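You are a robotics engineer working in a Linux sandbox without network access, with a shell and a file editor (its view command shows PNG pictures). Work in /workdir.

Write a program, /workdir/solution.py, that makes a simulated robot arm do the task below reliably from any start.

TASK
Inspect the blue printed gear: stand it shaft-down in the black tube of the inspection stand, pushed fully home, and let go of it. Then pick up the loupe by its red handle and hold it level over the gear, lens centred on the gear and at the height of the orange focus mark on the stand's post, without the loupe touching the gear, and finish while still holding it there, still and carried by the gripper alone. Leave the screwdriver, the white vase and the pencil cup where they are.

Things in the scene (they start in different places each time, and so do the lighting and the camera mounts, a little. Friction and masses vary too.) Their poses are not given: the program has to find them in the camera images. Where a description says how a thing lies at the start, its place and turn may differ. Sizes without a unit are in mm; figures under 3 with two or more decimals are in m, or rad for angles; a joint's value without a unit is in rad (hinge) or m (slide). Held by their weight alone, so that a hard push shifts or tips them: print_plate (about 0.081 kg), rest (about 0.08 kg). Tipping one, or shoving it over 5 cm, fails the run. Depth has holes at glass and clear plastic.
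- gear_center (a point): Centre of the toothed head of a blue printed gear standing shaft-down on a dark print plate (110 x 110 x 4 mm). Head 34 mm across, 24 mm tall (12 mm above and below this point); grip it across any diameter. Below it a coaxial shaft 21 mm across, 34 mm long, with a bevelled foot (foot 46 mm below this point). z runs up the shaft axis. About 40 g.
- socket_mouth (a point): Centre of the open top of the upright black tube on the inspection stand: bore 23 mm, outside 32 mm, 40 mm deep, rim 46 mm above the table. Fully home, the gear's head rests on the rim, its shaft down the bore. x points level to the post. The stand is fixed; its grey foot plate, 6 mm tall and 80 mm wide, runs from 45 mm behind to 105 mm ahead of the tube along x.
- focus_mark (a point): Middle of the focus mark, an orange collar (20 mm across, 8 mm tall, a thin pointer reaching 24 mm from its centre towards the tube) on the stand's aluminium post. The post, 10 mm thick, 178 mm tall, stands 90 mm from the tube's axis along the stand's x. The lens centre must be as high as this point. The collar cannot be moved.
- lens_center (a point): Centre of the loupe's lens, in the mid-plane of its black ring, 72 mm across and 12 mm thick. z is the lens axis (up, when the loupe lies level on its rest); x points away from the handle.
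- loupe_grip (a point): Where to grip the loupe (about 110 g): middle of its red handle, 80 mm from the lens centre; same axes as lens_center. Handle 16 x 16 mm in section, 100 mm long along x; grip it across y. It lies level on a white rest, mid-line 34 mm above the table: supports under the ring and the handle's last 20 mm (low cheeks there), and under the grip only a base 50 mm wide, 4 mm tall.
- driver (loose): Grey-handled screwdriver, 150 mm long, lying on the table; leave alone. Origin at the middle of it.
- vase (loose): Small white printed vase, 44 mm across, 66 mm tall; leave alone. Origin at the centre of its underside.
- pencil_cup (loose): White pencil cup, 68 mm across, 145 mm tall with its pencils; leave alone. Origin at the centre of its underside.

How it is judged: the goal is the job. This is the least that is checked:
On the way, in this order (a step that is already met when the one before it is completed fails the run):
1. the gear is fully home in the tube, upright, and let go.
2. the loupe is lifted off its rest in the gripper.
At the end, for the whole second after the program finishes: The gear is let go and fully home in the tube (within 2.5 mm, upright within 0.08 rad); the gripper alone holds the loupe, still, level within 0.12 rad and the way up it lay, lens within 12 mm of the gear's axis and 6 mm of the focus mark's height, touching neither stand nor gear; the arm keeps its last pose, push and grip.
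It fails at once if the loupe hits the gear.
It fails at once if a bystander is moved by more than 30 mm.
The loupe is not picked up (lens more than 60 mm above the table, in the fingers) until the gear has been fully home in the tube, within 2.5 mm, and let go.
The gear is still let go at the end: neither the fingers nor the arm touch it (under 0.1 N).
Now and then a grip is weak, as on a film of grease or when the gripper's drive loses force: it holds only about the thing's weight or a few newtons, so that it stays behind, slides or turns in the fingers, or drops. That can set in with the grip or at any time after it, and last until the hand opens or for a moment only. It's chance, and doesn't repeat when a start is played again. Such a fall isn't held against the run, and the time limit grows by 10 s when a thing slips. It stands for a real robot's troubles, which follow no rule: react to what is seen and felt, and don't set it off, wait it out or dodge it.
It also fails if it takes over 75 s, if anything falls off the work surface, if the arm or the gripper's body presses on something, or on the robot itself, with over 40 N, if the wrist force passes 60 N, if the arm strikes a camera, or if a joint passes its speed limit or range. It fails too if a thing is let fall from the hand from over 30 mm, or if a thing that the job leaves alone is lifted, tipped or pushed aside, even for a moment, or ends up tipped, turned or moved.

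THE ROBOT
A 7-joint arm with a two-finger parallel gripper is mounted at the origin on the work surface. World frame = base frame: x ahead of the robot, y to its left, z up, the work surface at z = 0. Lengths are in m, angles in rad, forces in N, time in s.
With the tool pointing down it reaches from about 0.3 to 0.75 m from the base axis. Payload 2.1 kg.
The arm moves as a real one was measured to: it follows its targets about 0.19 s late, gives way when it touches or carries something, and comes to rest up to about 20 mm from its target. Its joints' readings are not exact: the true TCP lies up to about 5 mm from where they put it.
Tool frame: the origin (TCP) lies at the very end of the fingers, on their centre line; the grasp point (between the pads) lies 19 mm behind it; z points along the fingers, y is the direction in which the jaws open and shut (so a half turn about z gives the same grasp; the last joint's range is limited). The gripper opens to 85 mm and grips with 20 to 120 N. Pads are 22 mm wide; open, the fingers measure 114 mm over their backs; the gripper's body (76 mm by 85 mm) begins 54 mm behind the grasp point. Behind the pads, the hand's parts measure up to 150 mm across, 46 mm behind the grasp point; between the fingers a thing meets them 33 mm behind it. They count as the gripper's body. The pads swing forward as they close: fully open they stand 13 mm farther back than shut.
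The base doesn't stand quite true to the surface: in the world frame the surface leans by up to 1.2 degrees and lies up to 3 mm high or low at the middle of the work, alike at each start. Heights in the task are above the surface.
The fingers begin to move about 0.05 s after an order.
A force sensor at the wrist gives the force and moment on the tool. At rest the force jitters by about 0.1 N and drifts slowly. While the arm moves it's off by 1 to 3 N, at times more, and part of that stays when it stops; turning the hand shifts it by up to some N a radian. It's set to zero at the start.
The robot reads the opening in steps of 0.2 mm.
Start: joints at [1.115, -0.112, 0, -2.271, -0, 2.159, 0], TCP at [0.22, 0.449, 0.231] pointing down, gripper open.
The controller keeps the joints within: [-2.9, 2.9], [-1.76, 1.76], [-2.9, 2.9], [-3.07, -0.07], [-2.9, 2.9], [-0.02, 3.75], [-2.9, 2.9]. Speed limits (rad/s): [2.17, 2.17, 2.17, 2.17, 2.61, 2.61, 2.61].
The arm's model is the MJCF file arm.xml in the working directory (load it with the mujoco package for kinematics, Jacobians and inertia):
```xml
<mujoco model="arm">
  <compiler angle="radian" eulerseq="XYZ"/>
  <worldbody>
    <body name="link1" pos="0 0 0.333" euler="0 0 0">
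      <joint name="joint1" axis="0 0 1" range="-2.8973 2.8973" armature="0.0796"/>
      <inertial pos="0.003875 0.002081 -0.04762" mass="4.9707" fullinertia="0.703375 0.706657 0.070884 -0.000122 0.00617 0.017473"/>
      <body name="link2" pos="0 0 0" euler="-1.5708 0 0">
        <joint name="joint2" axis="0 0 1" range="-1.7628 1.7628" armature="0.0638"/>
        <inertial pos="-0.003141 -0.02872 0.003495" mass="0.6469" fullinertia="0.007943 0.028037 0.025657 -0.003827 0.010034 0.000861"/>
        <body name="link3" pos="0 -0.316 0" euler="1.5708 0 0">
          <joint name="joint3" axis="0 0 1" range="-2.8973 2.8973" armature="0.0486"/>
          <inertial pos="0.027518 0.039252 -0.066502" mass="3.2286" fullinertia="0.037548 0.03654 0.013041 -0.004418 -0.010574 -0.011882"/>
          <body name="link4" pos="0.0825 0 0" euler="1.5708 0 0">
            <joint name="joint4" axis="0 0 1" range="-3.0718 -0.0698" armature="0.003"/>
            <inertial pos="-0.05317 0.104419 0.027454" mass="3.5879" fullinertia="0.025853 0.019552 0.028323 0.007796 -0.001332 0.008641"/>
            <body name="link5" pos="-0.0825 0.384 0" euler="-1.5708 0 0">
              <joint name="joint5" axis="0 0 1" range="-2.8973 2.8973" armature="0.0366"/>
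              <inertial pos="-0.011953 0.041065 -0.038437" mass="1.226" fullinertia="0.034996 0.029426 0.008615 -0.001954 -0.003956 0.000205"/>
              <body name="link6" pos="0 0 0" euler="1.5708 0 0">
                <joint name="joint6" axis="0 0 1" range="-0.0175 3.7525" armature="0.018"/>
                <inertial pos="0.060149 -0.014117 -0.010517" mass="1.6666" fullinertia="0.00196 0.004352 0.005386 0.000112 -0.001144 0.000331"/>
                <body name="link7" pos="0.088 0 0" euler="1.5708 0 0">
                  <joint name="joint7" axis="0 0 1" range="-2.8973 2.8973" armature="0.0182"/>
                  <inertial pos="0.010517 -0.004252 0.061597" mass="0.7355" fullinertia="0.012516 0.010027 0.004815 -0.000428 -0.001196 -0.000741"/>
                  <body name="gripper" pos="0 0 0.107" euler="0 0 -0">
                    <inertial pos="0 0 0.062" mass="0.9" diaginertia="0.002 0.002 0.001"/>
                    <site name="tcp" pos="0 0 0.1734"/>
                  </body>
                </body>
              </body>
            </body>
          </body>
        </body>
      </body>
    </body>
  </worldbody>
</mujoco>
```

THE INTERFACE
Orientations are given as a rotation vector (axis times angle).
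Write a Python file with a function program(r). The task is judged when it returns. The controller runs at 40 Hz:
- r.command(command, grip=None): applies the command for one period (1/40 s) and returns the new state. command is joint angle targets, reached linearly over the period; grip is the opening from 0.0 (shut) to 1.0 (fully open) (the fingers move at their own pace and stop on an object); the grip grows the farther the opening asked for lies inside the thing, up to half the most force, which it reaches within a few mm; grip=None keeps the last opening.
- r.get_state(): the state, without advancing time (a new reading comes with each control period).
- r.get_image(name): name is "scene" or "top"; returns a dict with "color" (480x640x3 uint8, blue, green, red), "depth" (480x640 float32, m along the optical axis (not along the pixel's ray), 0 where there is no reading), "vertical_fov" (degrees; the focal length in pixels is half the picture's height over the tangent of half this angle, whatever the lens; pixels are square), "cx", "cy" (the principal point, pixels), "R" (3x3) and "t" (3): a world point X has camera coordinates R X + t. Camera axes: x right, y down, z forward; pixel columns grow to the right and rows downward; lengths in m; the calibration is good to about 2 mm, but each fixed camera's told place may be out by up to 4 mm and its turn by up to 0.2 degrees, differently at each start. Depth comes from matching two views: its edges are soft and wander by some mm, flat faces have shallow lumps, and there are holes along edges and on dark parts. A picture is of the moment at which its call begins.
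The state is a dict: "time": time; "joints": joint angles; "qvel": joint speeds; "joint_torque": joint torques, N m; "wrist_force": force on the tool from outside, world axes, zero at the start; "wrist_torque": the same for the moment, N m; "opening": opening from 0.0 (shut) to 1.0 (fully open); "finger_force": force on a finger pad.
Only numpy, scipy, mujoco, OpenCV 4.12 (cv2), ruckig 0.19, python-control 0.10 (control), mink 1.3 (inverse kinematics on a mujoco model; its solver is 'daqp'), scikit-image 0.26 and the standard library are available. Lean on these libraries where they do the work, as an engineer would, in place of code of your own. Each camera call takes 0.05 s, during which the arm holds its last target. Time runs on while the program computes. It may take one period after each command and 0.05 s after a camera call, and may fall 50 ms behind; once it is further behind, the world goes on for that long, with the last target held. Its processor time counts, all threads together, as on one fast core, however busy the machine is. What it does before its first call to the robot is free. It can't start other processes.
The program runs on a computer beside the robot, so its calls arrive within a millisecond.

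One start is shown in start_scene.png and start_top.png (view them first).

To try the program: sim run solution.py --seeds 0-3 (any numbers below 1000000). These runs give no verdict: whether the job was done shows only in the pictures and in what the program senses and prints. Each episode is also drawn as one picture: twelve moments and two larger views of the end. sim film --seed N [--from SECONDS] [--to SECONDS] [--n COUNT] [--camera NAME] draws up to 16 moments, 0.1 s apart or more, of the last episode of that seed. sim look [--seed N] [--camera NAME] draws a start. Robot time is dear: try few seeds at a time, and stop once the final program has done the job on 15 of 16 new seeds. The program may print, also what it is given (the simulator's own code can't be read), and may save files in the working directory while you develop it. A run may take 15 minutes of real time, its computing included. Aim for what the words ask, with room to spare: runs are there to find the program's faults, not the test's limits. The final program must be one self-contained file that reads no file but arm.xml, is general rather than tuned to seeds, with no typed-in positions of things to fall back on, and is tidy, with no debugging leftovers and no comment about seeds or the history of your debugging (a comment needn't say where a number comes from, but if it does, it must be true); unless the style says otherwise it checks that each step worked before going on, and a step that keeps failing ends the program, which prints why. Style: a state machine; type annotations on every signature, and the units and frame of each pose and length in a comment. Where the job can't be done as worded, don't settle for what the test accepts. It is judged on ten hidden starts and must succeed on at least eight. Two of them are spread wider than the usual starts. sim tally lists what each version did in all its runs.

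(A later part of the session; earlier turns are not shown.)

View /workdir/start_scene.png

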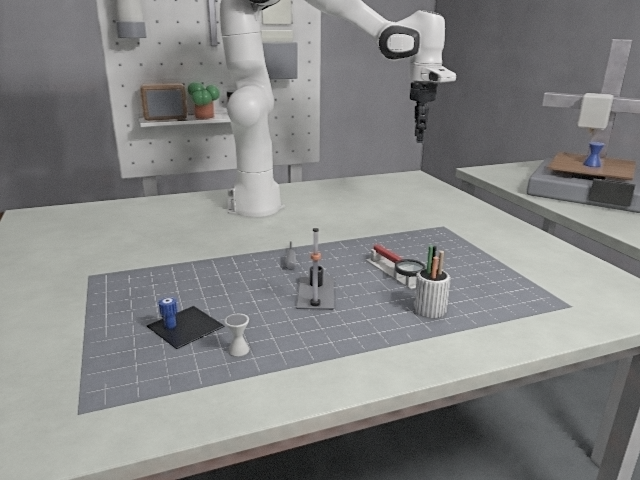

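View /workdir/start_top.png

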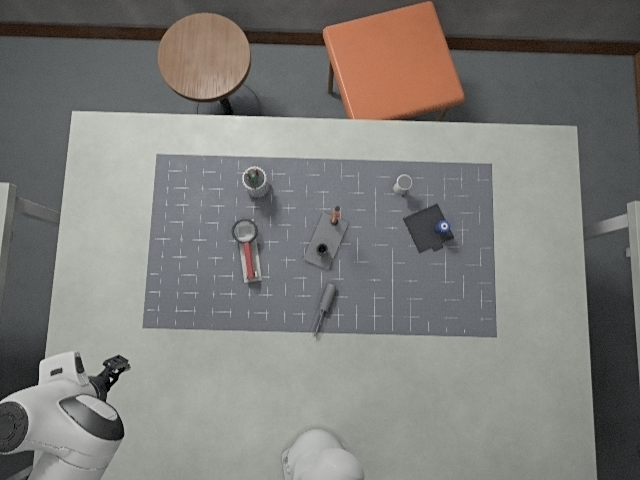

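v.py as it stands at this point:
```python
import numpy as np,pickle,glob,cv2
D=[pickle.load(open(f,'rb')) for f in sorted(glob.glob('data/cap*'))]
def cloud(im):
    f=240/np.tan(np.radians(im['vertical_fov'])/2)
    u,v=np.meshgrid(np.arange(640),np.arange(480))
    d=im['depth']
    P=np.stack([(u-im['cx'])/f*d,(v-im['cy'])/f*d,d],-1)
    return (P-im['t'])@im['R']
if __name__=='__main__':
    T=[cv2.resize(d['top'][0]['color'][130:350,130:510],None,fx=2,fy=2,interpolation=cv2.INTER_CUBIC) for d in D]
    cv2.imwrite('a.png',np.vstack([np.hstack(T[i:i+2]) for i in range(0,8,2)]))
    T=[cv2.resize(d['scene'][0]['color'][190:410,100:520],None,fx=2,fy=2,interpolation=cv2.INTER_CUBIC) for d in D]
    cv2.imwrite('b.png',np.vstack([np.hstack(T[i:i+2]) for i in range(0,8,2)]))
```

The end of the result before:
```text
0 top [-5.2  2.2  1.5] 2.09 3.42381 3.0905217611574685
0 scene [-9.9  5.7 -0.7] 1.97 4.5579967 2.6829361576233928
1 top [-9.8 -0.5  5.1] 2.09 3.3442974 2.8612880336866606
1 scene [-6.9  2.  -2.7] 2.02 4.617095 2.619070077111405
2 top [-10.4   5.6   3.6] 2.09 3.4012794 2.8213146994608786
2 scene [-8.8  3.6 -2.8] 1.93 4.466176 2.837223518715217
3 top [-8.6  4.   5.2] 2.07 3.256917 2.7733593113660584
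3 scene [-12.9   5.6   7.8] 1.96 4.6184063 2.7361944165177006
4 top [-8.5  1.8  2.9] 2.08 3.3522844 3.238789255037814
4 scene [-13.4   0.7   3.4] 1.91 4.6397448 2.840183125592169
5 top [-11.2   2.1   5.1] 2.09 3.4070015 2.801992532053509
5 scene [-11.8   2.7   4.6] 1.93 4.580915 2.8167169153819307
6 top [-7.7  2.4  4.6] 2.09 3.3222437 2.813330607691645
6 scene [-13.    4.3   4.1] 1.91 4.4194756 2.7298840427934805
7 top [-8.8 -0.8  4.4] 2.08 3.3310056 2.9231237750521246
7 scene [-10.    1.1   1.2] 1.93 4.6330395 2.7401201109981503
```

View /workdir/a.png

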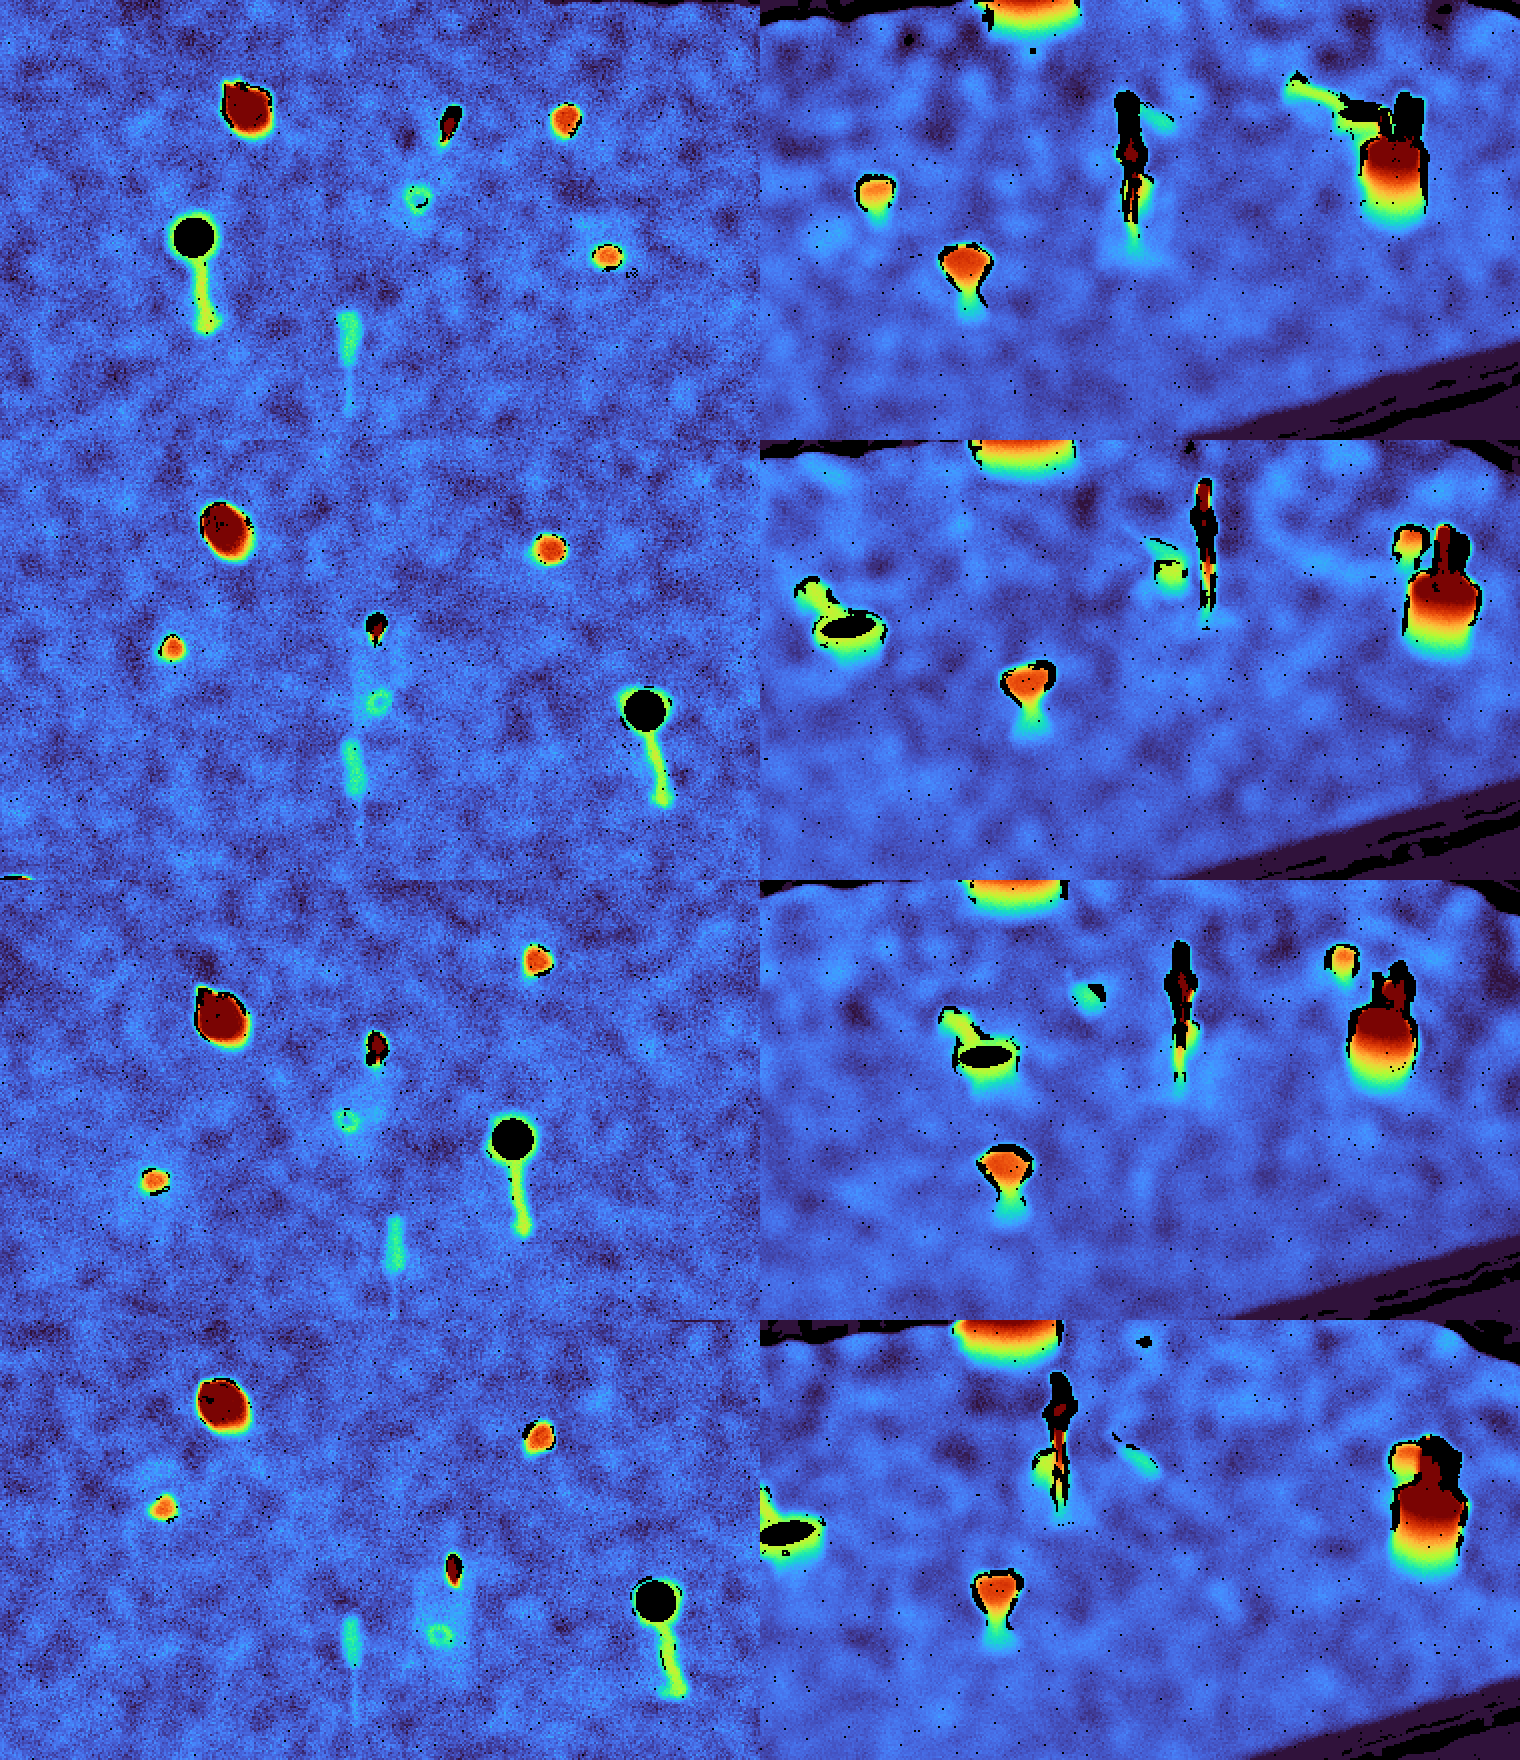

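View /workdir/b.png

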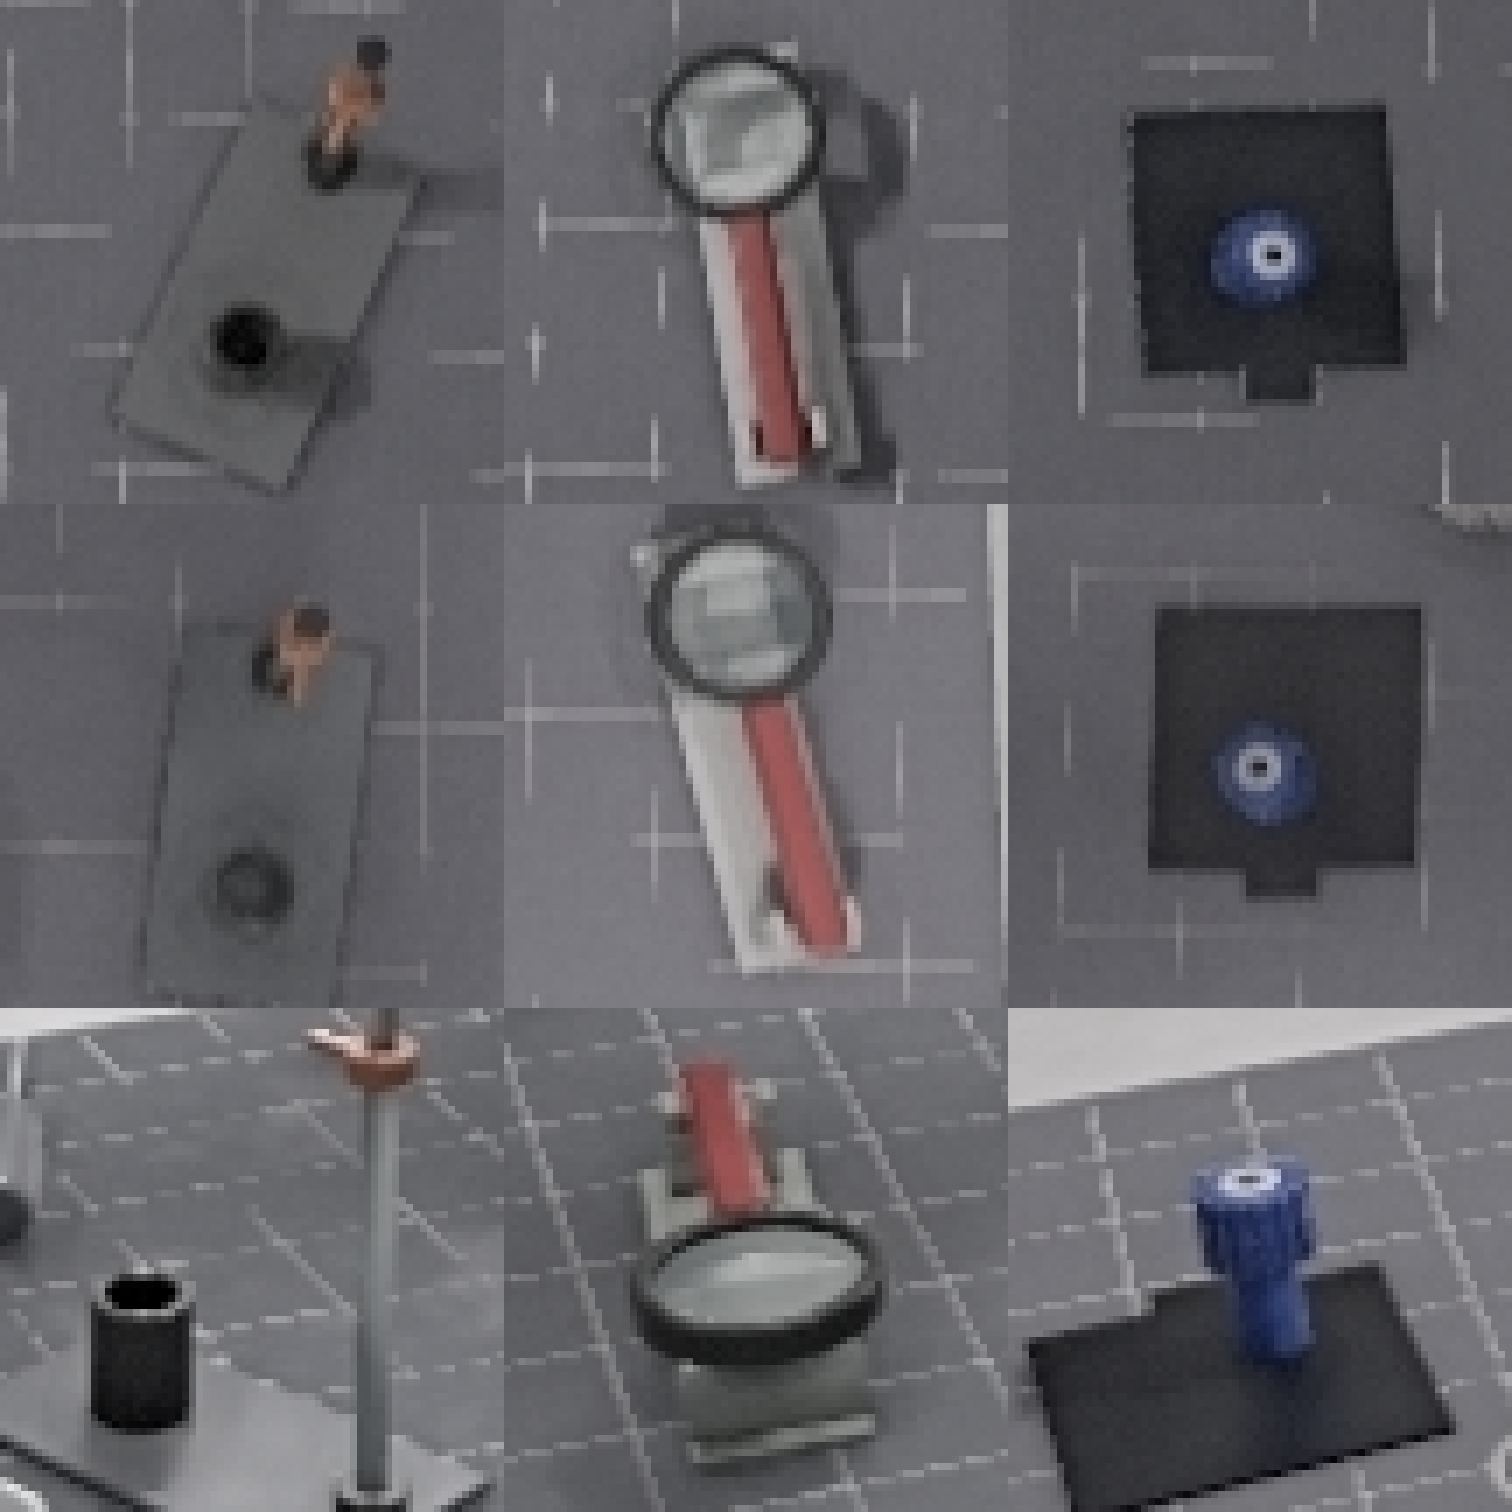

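```bash
cd /workdir; cat > p1.py <<'E'
from v import *
import time
from scipy.spatial.transform import Rotation as Rot
from scipy.optimize import least_squares
from scipy.ndimage import map_coordinates
def plane(P,d):
    m=(d>0)&(P[...,0]>.2)&(P[...,0]<.85)&(abs(P[...,1])<.55)&(abs(P[...,2])<.03)
    Q=P[m];K=Q
    for t in (.012,.008,.007,.007):
        A=np.c_[K[:,0],K[:,1],np.ones(len(K))]; c=np.linalg.lstsq(A,K[:,2],rcond=None)[0]
        r=Q[:,2]-Q[:,:2]@c[:2]-c[2]; K=Q[abs(r)<t]
    return c
out=[]
for i,d in enumerate(D):
    G=[]
    for n in ('top','scene'):
        im=dict(d[n][0]); col=np.mean([j['color'] for j in d[n]],0).astype(np.float32)
        c=plane(cloud(im),im['depth'])
        xs,ys=np.meshgrid(np.arange(.2,.9,.0015),np.arange(-.6,.6,.0015),indexing='ij')
        X=np.stack([xs,ys,c[0]*xs+c[1]*ys+c[2]],-1)@im['R'].T+im['t']
        f=240/np.tan(np.radians(im['vertical_fov'])/2)
        g=cv2.remap(col.mean(2),(X[...,0]/X[...,2]*f+im['cx']).astype('f4'),(X[...,1]/X[...,2]*f+im['cy']).astype('f4'),cv2.INTER_LINEAR)
        G.append(g)
    out.append(np.dstack([G[0],G[1],G[1]]).astype('u1'))
cv2.imwrite('a.png',np.vstack([np.hstack(out[i:i+2]) for i in (0,2,6)]))
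E
python3 p1.py
```

View /workdir/a.png

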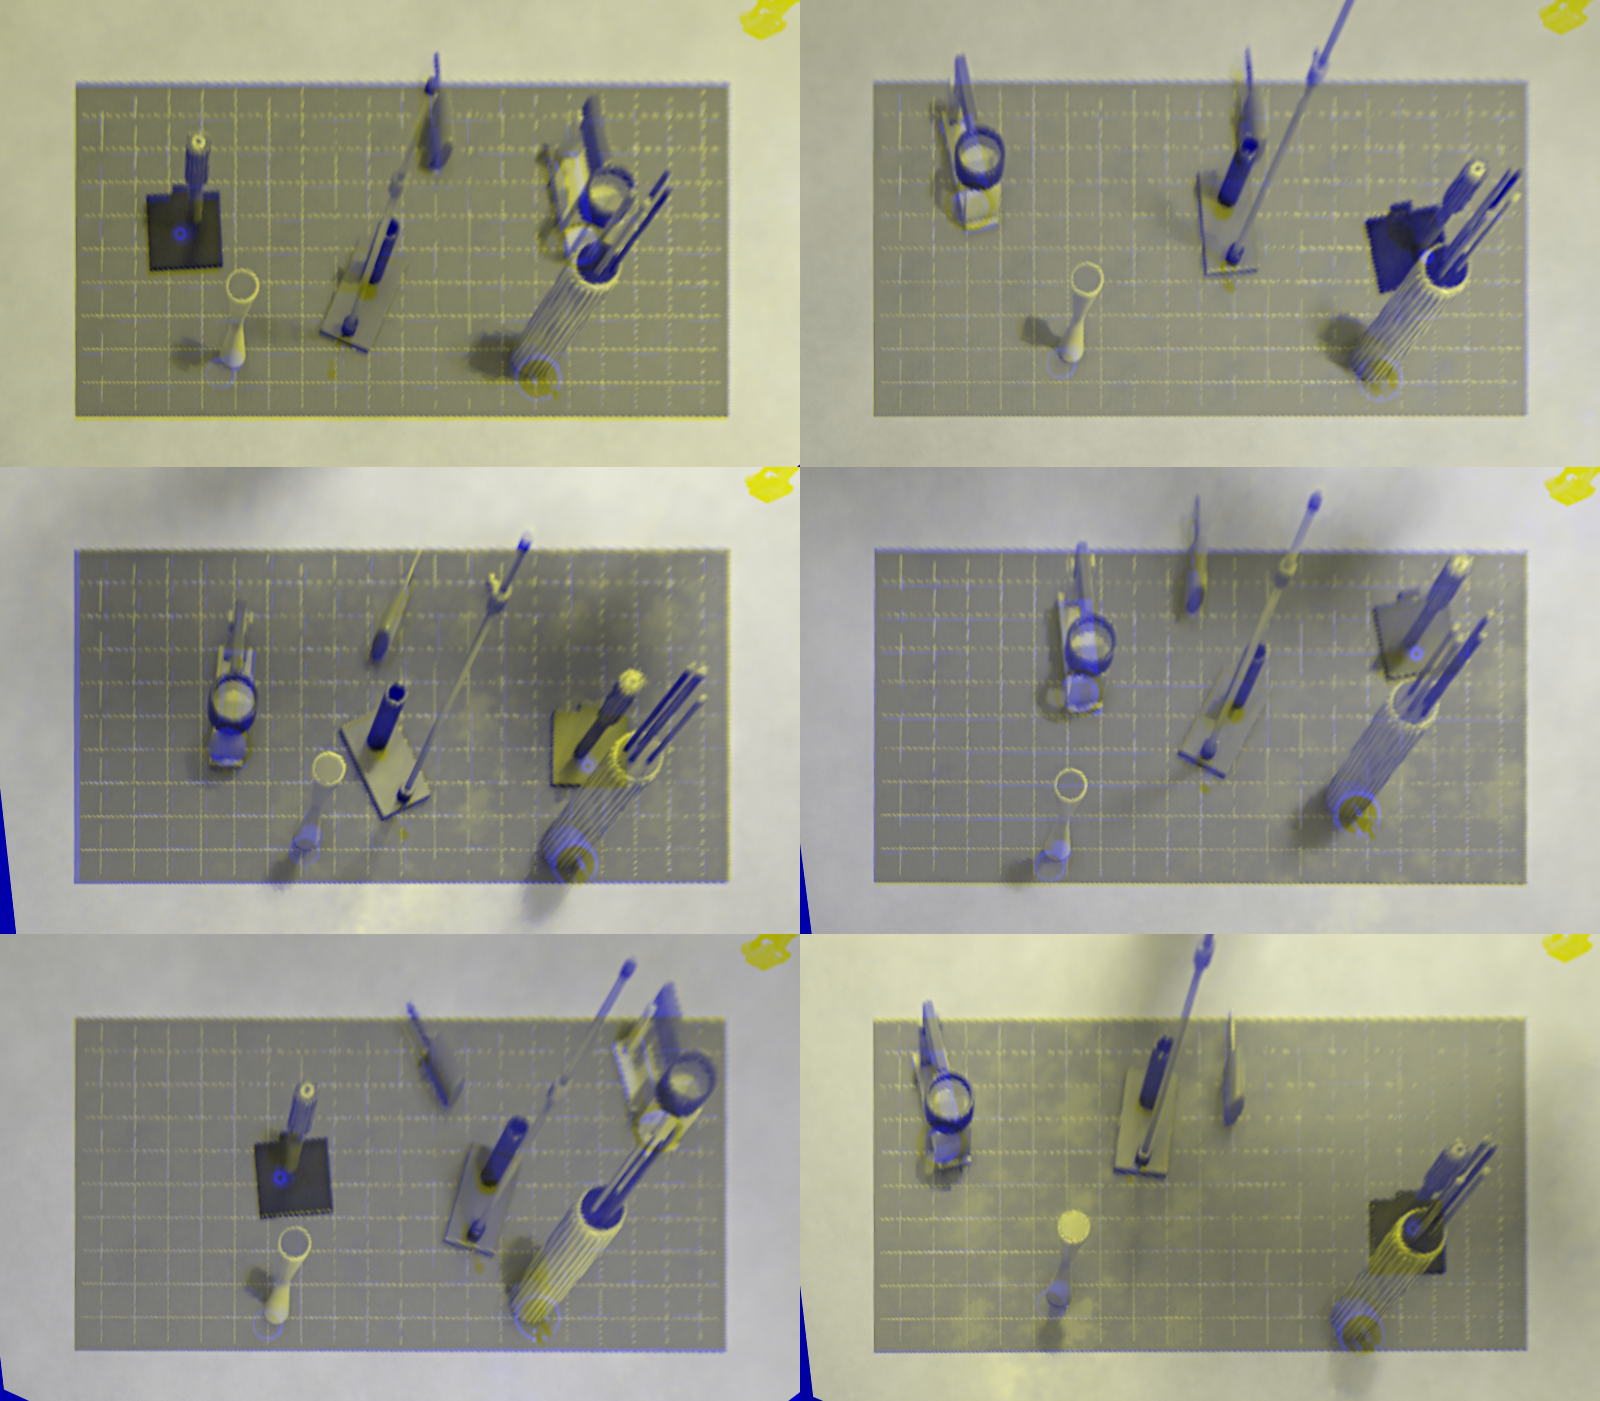

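```bash
cd /workdir; mkdir -p src; cat > src/a_head.py <<'E'
"""Seat the gear in the inspection stand, then hold the loupe over it.

Units are m, rad, N and s unless a comment says otherwise. Frames:
  base   the robot's world frame.
  table  the base frame tilted and raised so that the work surface is z = 0.
         Every pose and length is in this frame unless marked otherwise.
  tool   origin at the TCP, z along the fingers, y along the jaws' travel.
  image  pixels, columns to the right and rows downward.
A pose is a 4x4 homogeneous matrix.
"""
from __future__ import annotations

from dataclasses import dataclass, field, replace
from enum import Enum, auto
from typing import Any, Callable, Sequence

import cv2
import mujoco
import numpy as np
from ruckig import InputParameter, Ruckig, Trajectory
from scipy import ndimage
from scipy.optimize import minimize
from scipy.spatial import cKDTree
from scipy.spatial.transform import Rotation

Array = np.ndarray

# Sizes of the things, m. Heights are above the work surface.
HEAD_RADIUS, HEAD_HALF = 0.017, 0.012
SHAFT_RADIUS, FOOT_DROP = 0.0105, 0.046  # the foot lies FOOT_DROP below the gear's centre
PLATE_TOP = 0.004
TUBE_RADIUS, BORE_RADIUS, RIM_HEIGHT, STAND_TOP = 0.016, 0.0115, 0.046, 0.006
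HOME_HEIGHT = RIM_HEIGHT + HEAD_HALF  # of the gear's centre when fully home
POST_DISTANCE, POST_HEIGHT = 0.090, 0.178
COLLAR_RADIUS, COLLAR_HALF = 0.010, 0.004
RING_RADIUS, RING_HALF = 0.036, 0.006
HANDLE_HALF, HANDLE_END, GRIP_DISTANCE = 0.008, 0.130, 0.080  # distances from the lens centre
REST_HEIGHT = 0.034  # of the loupe's mid-line on its rest

UP = np.array([0.0, 0.0, 1.0])
WORK_MIDDLE = np.array([0.5, 0.0, 0.0])  # m, middle of the arm's reach
WORK_LOW, WORK_HIGH = np.array([0.2, -0.6]), np.array([0.9, 0.6])  # m, searched area in x, y


class StepFailed(Exception):
    """A step did not do what it should; the message says why."""


# ---------------------------------------------------------------- geometry

def unit(v: Array) -> Array:
    return v / np.linalg.norm(v)


def pose_of(rotation: Array, position: Array) -> Array:
    pose = np.eye(4)
    pose[:3, :3], pose[:3, 3] = rotation, position
    return pose


def apply(pose: Array, points: Array) -> Array:
    return points @ pose[:3, :3].T + pose[:3, 3]


def shifted(pose: Array, offset: Array) -> Array:
    """The pose moved by offset (m, in the frame the pose is given in)."""
    return pose_of(pose[:3, :3], pose[:3, 3] + offset)


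def turn(rotvec: Array) -> Array:
    return Rotation.from_rotvec(rotvec).as_matrix()


def turn_onto(a: Array, b: Array) -> Array:
    """The least rotation that takes the unit vector a onto the unit vector b."""
    axis = np.cross(a, b)
    sine = np.linalg.norm(axis)
    return turn(axis / sine * np.arctan2(sine, a @ b)) if sine > 1e-9 else np.eye(3)


def heading(angle: float) -> Array:
    """Level unit vector at angle (rad) from x."""
    return np.array([np.cos(angle), np.sin(angle), 0.0])


def tilt_of(pose: Array) -> float:
    """Angle (rad) between the pose's z axis and the vertical."""
    return float(np.arccos(np.clip(pose[2, 2], -1.0, 1.0)))


def cylinder(radius: float, low: float, high: float) -> Array:
    """Points (m, own frame) on both end circles of a cylinder about z."""
    a = np.linspace(0.0, 2 * np.pi, 32, endpoint=False)
    circle = radius * np.c_[np.cos(a), np.sin(a)]
    return np.r_[np.c_[circle, np.full(32, low)], np.c_[circle, np.full(32, high)]]


def box(low: Sequence[float], high: Sequence[float], step: float = 1.0) -> Array:
    """Points (m, own frame) filling a box at most step (m) apart, corners included."""
    axes = [np.linspace(a, b, int(np.ceil((b - a) / step)) + 1) for a, b in zip(low, high)]
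    return np.stack(np.meshgrid(*axes), -1).reshape(-1, 3)


E
cat > src/b_vision.py <<'E'
# ---------------------------------------------------------------- cameras

@dataclass
class Camera:
    extrinsic: Array  # pose taking table points (m) to camera coordinates
    focal: float  # pixels
    centre: Array  # principal point, pixels

    @property
    def position(self) -> Array:
        return np.linalg.inv(self.extrinsic)[:3, 3]

    def project(self, points: Array) -> Array:
        local = apply(self.extrinsic, points)
        return local[..., :2] / local[..., 2:] * self.focal + self.centre

    def unproject(self, pixels: Array, depth: Array) -> Array:
        local = np.concatenate([(pixels - self.centre) / self.focal * depth[..., None], depth[..., None]], -1)
        return apply(np.linalg.inv(self.extrinsic), local)

    def at_height(self, pixel: Array, height: float) -> Array:
        """Where the pixel's ray passes the given height (m)."""
        origin = self.position
        ray = self.unproject(pixel, np.ones(())) - origin
        return origin + ray * (height - origin[2]) / ray[2]


@dataclass
class View:
    """A few frames of one camera, averaged, with a map for each colour that is looked for."""
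    camera: Camera
    colour: Array  # blue, green, red; white balanced
    depth: Array  # m along the optical axis, 0 where unknown

    def __post_init__(self) -> None:
        b, g, r = cv2.split(self.colour)
        grey = (b + g + r) / 3
        self.maps = {
            "dark": -np.log(grey + 15.0),
            "blue": (b - np.maximum(g, r)) / (grey + 30.0),
            "red": (r - g - 1.5 * np.maximum(g - b, 0.0)) / (grey + 30.0),
            "orange": np.minimum(r - g, 2.0 * (g - b)) / (grey + 30.0),
            "warm": (r - b) / (grey + 30.0),
        }

    def cloud(self, stride: int = 1) -> Array:
        """Surface point (m) for every stride-th pixel, NaN where there is no depth."""
        rows, columns = np.mgrid[0:self.depth.shape[0]:stride, 0:self.depth.shape[1]:stride]
        depth = self.depth[::stride, ::stride]
        return self.camera.unproject(np.dstack([columns, rows]), np.where(depth > 0, depth, np.nan))

    def sample(self, name: str, pixels: Array) -> Array:
        return ndimage.map_coordinates(self.maps[name], [pixels[..., 1], pixels[..., 0]], order=1, mode="nearest")

    def blob(self, name: str, threshold: float) -> Array:
        """Pixels of the largest patch of the named colour over the work area (none if there is none)."""
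        corners = self.camera.project(box([*WORK_LOW, 0.0], [*WORK_HIGH, 0.25]))
        area = cv2.fillConvexPoly(np.zeros(self.depth.shape, np.uint8), cv2.convexHull(corners.astype(np.int32)), 1)
        count, labels = cv2.connectedComponents((self.maps[name] > threshold).astype(np.uint8) * area)
        best = np.empty((0, 2))
        for label, window in enumerate(ndimage.find_objects(labels), 1):
            rows, columns = np.nonzero(labels[window] == label)
            pixels = np.c_[columns + window[1].start, rows + window[0].start]
            depth = self.depth[pixels[:, 1], pixels[:, 0]]
            if len(pixels) > len(best) and np.any(depth > 0):
                middle = np.median(self.camera.unproject(pixels[depth > 0], depth[depth > 0]), axis=0)
                if in_work_area(middle) and middle[2] > -0.02:
                    best = pixels
        return best


def in_work_area(points: Array) -> Array:
    return np.all((points[..., :2] > WORK_LOW) & (points[..., :2] < WORK_HIGH), axis=-1)


def make_view(frames: Sequence[dict[str, Any]], camera: Camera | None = None) -> View:
    """Averages the frames. Without a camera the view is in the base frame, as the camera reports it."""
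    first = frames[0]
    if camera is None:
        focal = first["color"].shape[0] / 2 / np.tan(np.radians(first["vertical_fov"]) / 2)
        camera = Camera(pose_of(first["R"], first["t"]), focal, np.array([first["cx"], first["cy"]]))
    colour = sum(frame["color"].astype(np.float32) for frame in frames) / len(frames)
    cast = np.median(colour[::8, ::8] / (colour[::8, ::8].mean(axis=2, keepdims=True) + 1e-3), axis=(0, 1))
    readings = sum((frame["depth"] > 0).astype(np.float32) for frame in frames)
    depth = sum(frame["depth"] for frame in frames) / np.maximum(readings, 1.0)
    return View(camera, colour / cast, depth)


def fit_surface(view: View) -> Array:
    """Slopes in x and y, and height (m) at WORK_MIDDLE, of the work surface in the view's frame."""
    points = view.cloud(3).reshape(-1, 3)
    points = points[in_work_area(points)] - WORK_MIDDLE
    design = np.c_[points[:, :2], np.ones(len(points))]
    plane = np.zeros(3)
    for band in (0.03, 0.015, 0.008, 0.006, 0.006):
        near = np.abs(points[:, 2] - design @ plane) < band
        plane = np.linalg.lstsq(design[near], points[near, 2], rcond=None)[0]
    return plane


def table_pose(plane: Array) -> Array:
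    """Pose of the table frame in the frame that the plane was fitted in."""
    rotation = turn_onto(UP, unit(np.array([-plane[0], -plane[1], 1.0])))
    return pose_of(rotation, WORK_MIDDLE + plane[2] * UP - rotation @ WORK_MIDDLE)


def register(top: View, scene: View) -> Array:
    """Level motion taking points as the top camera places them to where the scene camera does.

    It is found by matching the markings of the bare work surface in the two views.
    """
    step = 0.002  # m per cell
    xs, ys = np.meshgrid(*(np.arange(a, b, step) for a, b in zip(WORK_LOW, WORK_HIGH)))
    grid = np.dstack([xs, ys, np.zeros_like(xs)])
    images, bare = [], np.ones(xs.shape, np.uint8)
    for view in (top, scene):
        pixels = view.camera.project(grid).astype(np.float32)
        image = cv2.remap(view.maps["dark"], pixels, None, cv2.INTER_LINEAR, borderMode=cv2.BORDER_REPLICATE)
        images.append(cv2.GaussianBlur(image, (0, 0), 1.5) - cv2.GaussianBlur(image, (0, 0), 4.0))
        height = cv2.remap(view.cloud()[..., 2].astype(np.float32), pixels, None, cv2.INTER_NEAREST, borderValue=1.0)
        bare &= cv2.medianBlur((np.abs(height) < 0.010).astype(np.uint8), 5)
    weight = cv2.GaussianBlur(cv2.erode(bare, np.ones((25, 25), np.uint8)).astype(np.float32), (0, 0), 3.0)
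    try:
        _, warp = cv2.findTransformECC(images[0] * weight, images[1] * weight, np.eye(2, 3, dtype=np.float32),
                                       cv2.MOTION_EUCLIDEAN, (cv2.TERM_CRITERIA_COUNT | cv2.TERM_CRITERIA_EPS, 20, 1e-4))
    except cv2.error:
        return np.eye(4)
    motion = np.eye(4)
    motion[:2, :2] = warp[:, :2]
    motion[:2, 3] = WORK_LOW + warp[:, 2] * step - warp[:, :2] @ WORK_LOW
    return motion


def calibrate(top: View, scene: View) -> Array:
    """Puts both views' cameras into one table frame, and returns that frame's pose in the base frame."""
    planes = [fit_surface(view) for view in (top, scene)]
    for view, plane in zip((top, scene), planes):
        view.camera.extrinsic = view.camera.extrinsic @ table_pose(plane)
    motion = register(top, scene)
    # The two cameras' errors are independent, so the frame is put halfway between them.
    halfway = pose_of(np.eye(3), (WORK_MIDDLE - apply(motion, WORK_MIDDLE)) / 2)
    top.camera.extrinsic = top.camera.extrinsic @ halfway
    scene.camera.extrinsic = scene.camera.extrinsic @ motion @ halfway
    return table_pose(np.mean(planes, axis=0))


# ---------------------------------------------------------------- finding the things

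@dataclass(frozen=True)
class Part:
    """A convex piece of a thing, which stands out from its surroundings in one colour map."""
    points: Array  # m, the thing's frame
    colour: str
    contrast: float  # step across its outline in that map that counts as clearly seen; negative for a hole


GEAR = (Part(cylinder(HEAD_RADIUS - 0.0005, -HEAD_HALF, HEAD_HALF), "blue", 0.4),
        Part(cylinder(SHAFT_RADIUS, 0.001 - FOOT_DROP, -HEAD_HALF), "blue", 0.4))
TUBE = (Part(cylinder(TUBE_RADIUS, STAND_TOP, RIM_HEIGHT), "dark", 0.5),)
COLLAR = (Part(cylinder(COLLAR_RADIUS, -COLLAR_HALF, COLLAR_HALF), "warm", 0.4),)
LOUPE = (Part(cylinder(RING_RADIUS, -RING_HALF, RING_HALF), "dark", 0.5),
         Part(box([-HANDLE_END, -HANDLE_HALF, -HANDLE_HALF], [-RING_RADIUS, HANDLE_HALF, HANDLE_HALF]), "red", 0.4))


def outline_score(views: Sequence[View], parts: Sequence[Part], pose: Array, reach: float = 1.0) -> float:
    """How well the thing's outline at this pose lies on colour edges: 0 for none, near 1 for all of it.

    The maps are compared reach pixels inside and outside the outline.
    """
    total = 0.0
    for view in views:
        hulls = [cv2.convexHull(view.camera.project(apply(pose, part.points)).astype(np.float32))[:, 0]
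                 for part in parts]
        score = length = 0.0
        for part, hull in zip(parts, hulls):
            edges = np.roll(hull, -1, axis=0) - hull
            sizes = np.linalg.norm(edges, axis=1) + 1e-6
            counts = np.ceil(sizes / 1.5).astype(int)
            index = np.repeat(np.arange(len(hull)), counts)
            along = (np.arange(len(index)) - (np.cumsum(counts) - counts)[index] + 0.5) / counts[index]
            points = hull[index] + edges[index] * along[:, None]
            outward = (edges[:, ::-1] * [1.0, -1.0] / sizes[:, None])[index] * reach
            inside, outside = view.sample(part.colour, np.stack([points - outward, points + outward]))
            weights = (sizes / counts)[index]
            score += np.tanh((inside - outside) / part.contrast) @ weights
            length += weights.sum()
        total += score / length
    return total / len(views)


def refine(views: Sequence[View], parts: Sequence[Part], pose: Array, shifts: Sequence[Array],
           turns: Sequence[Array] = (), reaches: Sequence[float] = (2.5, 1.0)) -> tuple[Array, float]:
    """Best pose near the given one and its score, moving only along shifts and about turns (unit vectors)."""
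    steps = np.array([np.r_[axis * 0.001, 0, 0, 0] for axis in shifts] + [np.r_[0, 0, 0, axis * 0.02] for axis in turns])

    def moved(x: Array) -> Array:
        step = x @ steps
        return pose_of(turn(step[3:]) @ pose[:3, :3], pose[:3, 3] + step[:3])

    x = np.zeros(len(steps))
    for reach in reaches:
        simplex = x + np.r_[np.zeros((1, len(x))), np.eye(len(x)) * 1.5 * reach]
        result = minimize(lambda v: -outline_score(views, parts, moved(v), reach), x, method="Nelder-Mead",
                          options={"initial_simplex": simplex, "xatol": 0.1 * reach, "fatol": 0.01, "maxfev": 40 * len(x)})
        x = result.x
    return moved(x), -float(result.fun)


LEVEL_AXES = (np.array([1.0, 0.0, 0.0]), np.array([0.0, 1.0, 0.0]))
ALL_AXES = (*LEVEL_AXES, UP)


@dataclass
class Stand:
    mouth: Array  # m, centre of the tube's open top
    mark: Array  # m, middle of the focus mark


def find_stand(top: View, scene: View) -> Stand:
    """The stand is the low dark stub that has an orange collar POST_DISTANCE away from it."""
    cloud = top.cloud()
    height = np.nan_to_num(cloud[..., 2]).astype(np.float32)
    dark = top.maps["dark"]
    stub = np.clip(cv2.GaussianBlur(height, (0, 0), 3) - cv2.GaussianBlur(height, (0, 0), 9), 0.0, 0.010)
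    stub *= np.clip(cv2.GaussianBlur(dark, (0, 0), 3) - cv2.GaussianBlur(dark, (0, 0), 9), 0.0, 0.2)
    stub[~in_work_area(cloud) | (height > RIM_HEIGHT + 0.01)] = 0.0
    rows, columns = np.nonzero((stub > 0) & (stub == ndimage.maximum_filter(stub, 11)))
    angles, heights = np.meshgrid(np.arange(0.0, 2 * np.pi, 0.025), np.arange(HOME_HEIGHT + 0.02, POST_HEIGHT, 0.002))
    ring = np.c_[POST_DISTANCE * np.cos(angles.ravel()), POST_DISTANCE * np.sin(angles.ravel()), heights.ravel()]
    best, stand = 0.0, None
    for i in np.argsort(-stub[rows, columns])[:6]:
        foot = top.camera.at_height(np.array([columns[i], rows[i]]), RIM_HEIGHT * 0.7) * [1, 1, 0]
        tube, tube_score = refine((top, scene), TUBE, pose_of(np.eye(3), foot), LEVEL_AXES)
        places = tube[:3, 3] + ring
        orange = np.min([ndimage.map_coordinates(cv2.GaussianBlur(view.maps["orange"], (0, 0), 2),
                                                 view.camera.project(places)[:, ::-1].T, order=1)
                         for view in (top, scene)], axis=0)
        if tube_score > 0.15 and orange.max() > 0.05 and tube_score * orange.max() > best:
            best, stand = tube_score * orange.max(), Stand(tube[:3, 3] + RIM_HEIGHT * UP, places[orange.argmax()])
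    if stand is None:
        raise StepFailed("the inspection stand was not found")
    stand.mark = refine((top, scene), COLLAR, pose_of(np.eye(3), stand.mark), ALL_AXES)[0][:3, 3]
    return stand


def find_gear(top: View, scene: View) -> Array:
    """Pose of the gear (origin at the head's centre, z up its shaft), standing or lying."""
    pixels = top.blob("blue", 0.2)
    if len(pixels) < 20:
        raise StepFailed("the gear was not found")
    middle = pixels.mean(axis=0)
    centre = top.camera.at_height(middle, PLATE_TOP + FOOT_DROP)
    return refine((top, scene), GEAR, pose_of(np.eye(3), centre), LEVEL_AXES)


def find_loupe(top: View, scene: View) -> Array:
    """Pose of the loupe (origin at the lens centre, x away from the handle)."""
    pixels = top.blob("red", 0.2)
    if len(pixels) < 40:
        raise StepFailed("the loupe was not found")
    points = np.array([top.camera.at_height(pixel, REST_HEIGHT) for pixel in pixels.astype(float)])
    middle = points.mean(axis=0)
    along = np.linalg.svd(points - middle, full_matrices=False)[2][0]
    guesses = [pose_of(np.c_[x, np.cross(UP, x), UP], middle + x * (RING_RADIUS + HANDLE_END) / 2) for x in (along, -along)]
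    guess = max(guesses, key=lambda pose: outline_score((top, scene), LOUPE, pose, 2.0))
    return refine((top, scene), LOUPE, guess, LEVEL_AXES, (UP,))


E
cat > t1.py <<'E'
import pickle,glob,time
exec(open('src/a_head.py').read()+open('src/b_vision.py').read())
cv2.setNumThreads(1)
np.set_printoptions(precision=1,suppress=True)
D=[pickle.load(open(f,'rb')) for f in sorted(glob.glob('data/cap*'))]
for d in D:
    t0=time.process_time()
    top,sc=make_view(d['top']),make_view(d['scene'])
    T=calibrate(top,sc); t1=time.process_time()
    st=find_stand(top,sc);t2=time.process_time(); g,gs=find_gear(top,sc); l,ls=find_loupe(top,sc);t3=time.process_time()
    print('t %.2f %.2f %.2f'%(t1-t0,t2-t1,t3-t2),st.mouth*1e3,st.mark*1e3,'%.1f'%(np.linalg.norm((st.mark-st.mouth)[:2])*1e3),g[:3,3]*1e3,l[:3,3]*1e3,round(gs,2),round(ls,2))
    for nm,P,p in (('tube',TUBE,pose_of(np.eye(3),st.mouth*[1,1,0])),('gear',GEAR,g),('loupe',LOUPE,l),('ring',LOUPE[:1],l),('handle',LOUPE[1:],l)):
        o=[refine([v],P,p,LEVEL_AXES) for v in (top,sc)]+[refine([top,sc],P,p,ALL_AXES)]
        print('    ',nm,*[f'{(a[:3,3]-p[:3,3])*1e3} {s:.2f}' for a,s in o])
E
OMP_NUM_THREADS=1 python3 t1.py
```

```text
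t 0.13 0.14 0.06 [622.7 -46.8  46. ] [703.4 -81.1 120.3] 87.6 [ 536.7 -311.4   50. ] [560.5 267.9  34. ] 0.19 0.57
     tube [-1.  -1.2  0. ] 0.57 [ 2.  -0.6  0. ] 0.65 [-0.5  0.1 -1.5] 0.61
     gear [ 1.  11.2  0. ] 0.12 [4. 0. 0.] 0.27 [-0.2 -0.3 -2. ] 0.19
     loupe [-0.2 -0.2  0. ] 0.59 [0.1 0.1 0. ] 0.54 [-0.1  0.1 -0.1] 0.57
     ring [-0.2 -0.2  0. ] 0.66 [ 0.4 -0.1  0. ] 0.67 [-0.1  0.1 -0.4] 0.67
     handle [-2.7 -0.7  0. ] 0.52 [-8.1  2.6  0. ] 0.43 [-2.2 -1.   2.8] 0.47
Traceback (most recent call last):
  File "/workdir/t1.py", line 10, in <module>
    st=find_stand(top,sc);t2=time.process_time(); g,gs=find_gear(top,sc); l,ls=find_loupe(top,sc);t3=time.process_time()
  File "<string>", line 344, in find_stand
StepFailed: the inspection stand was not found
```

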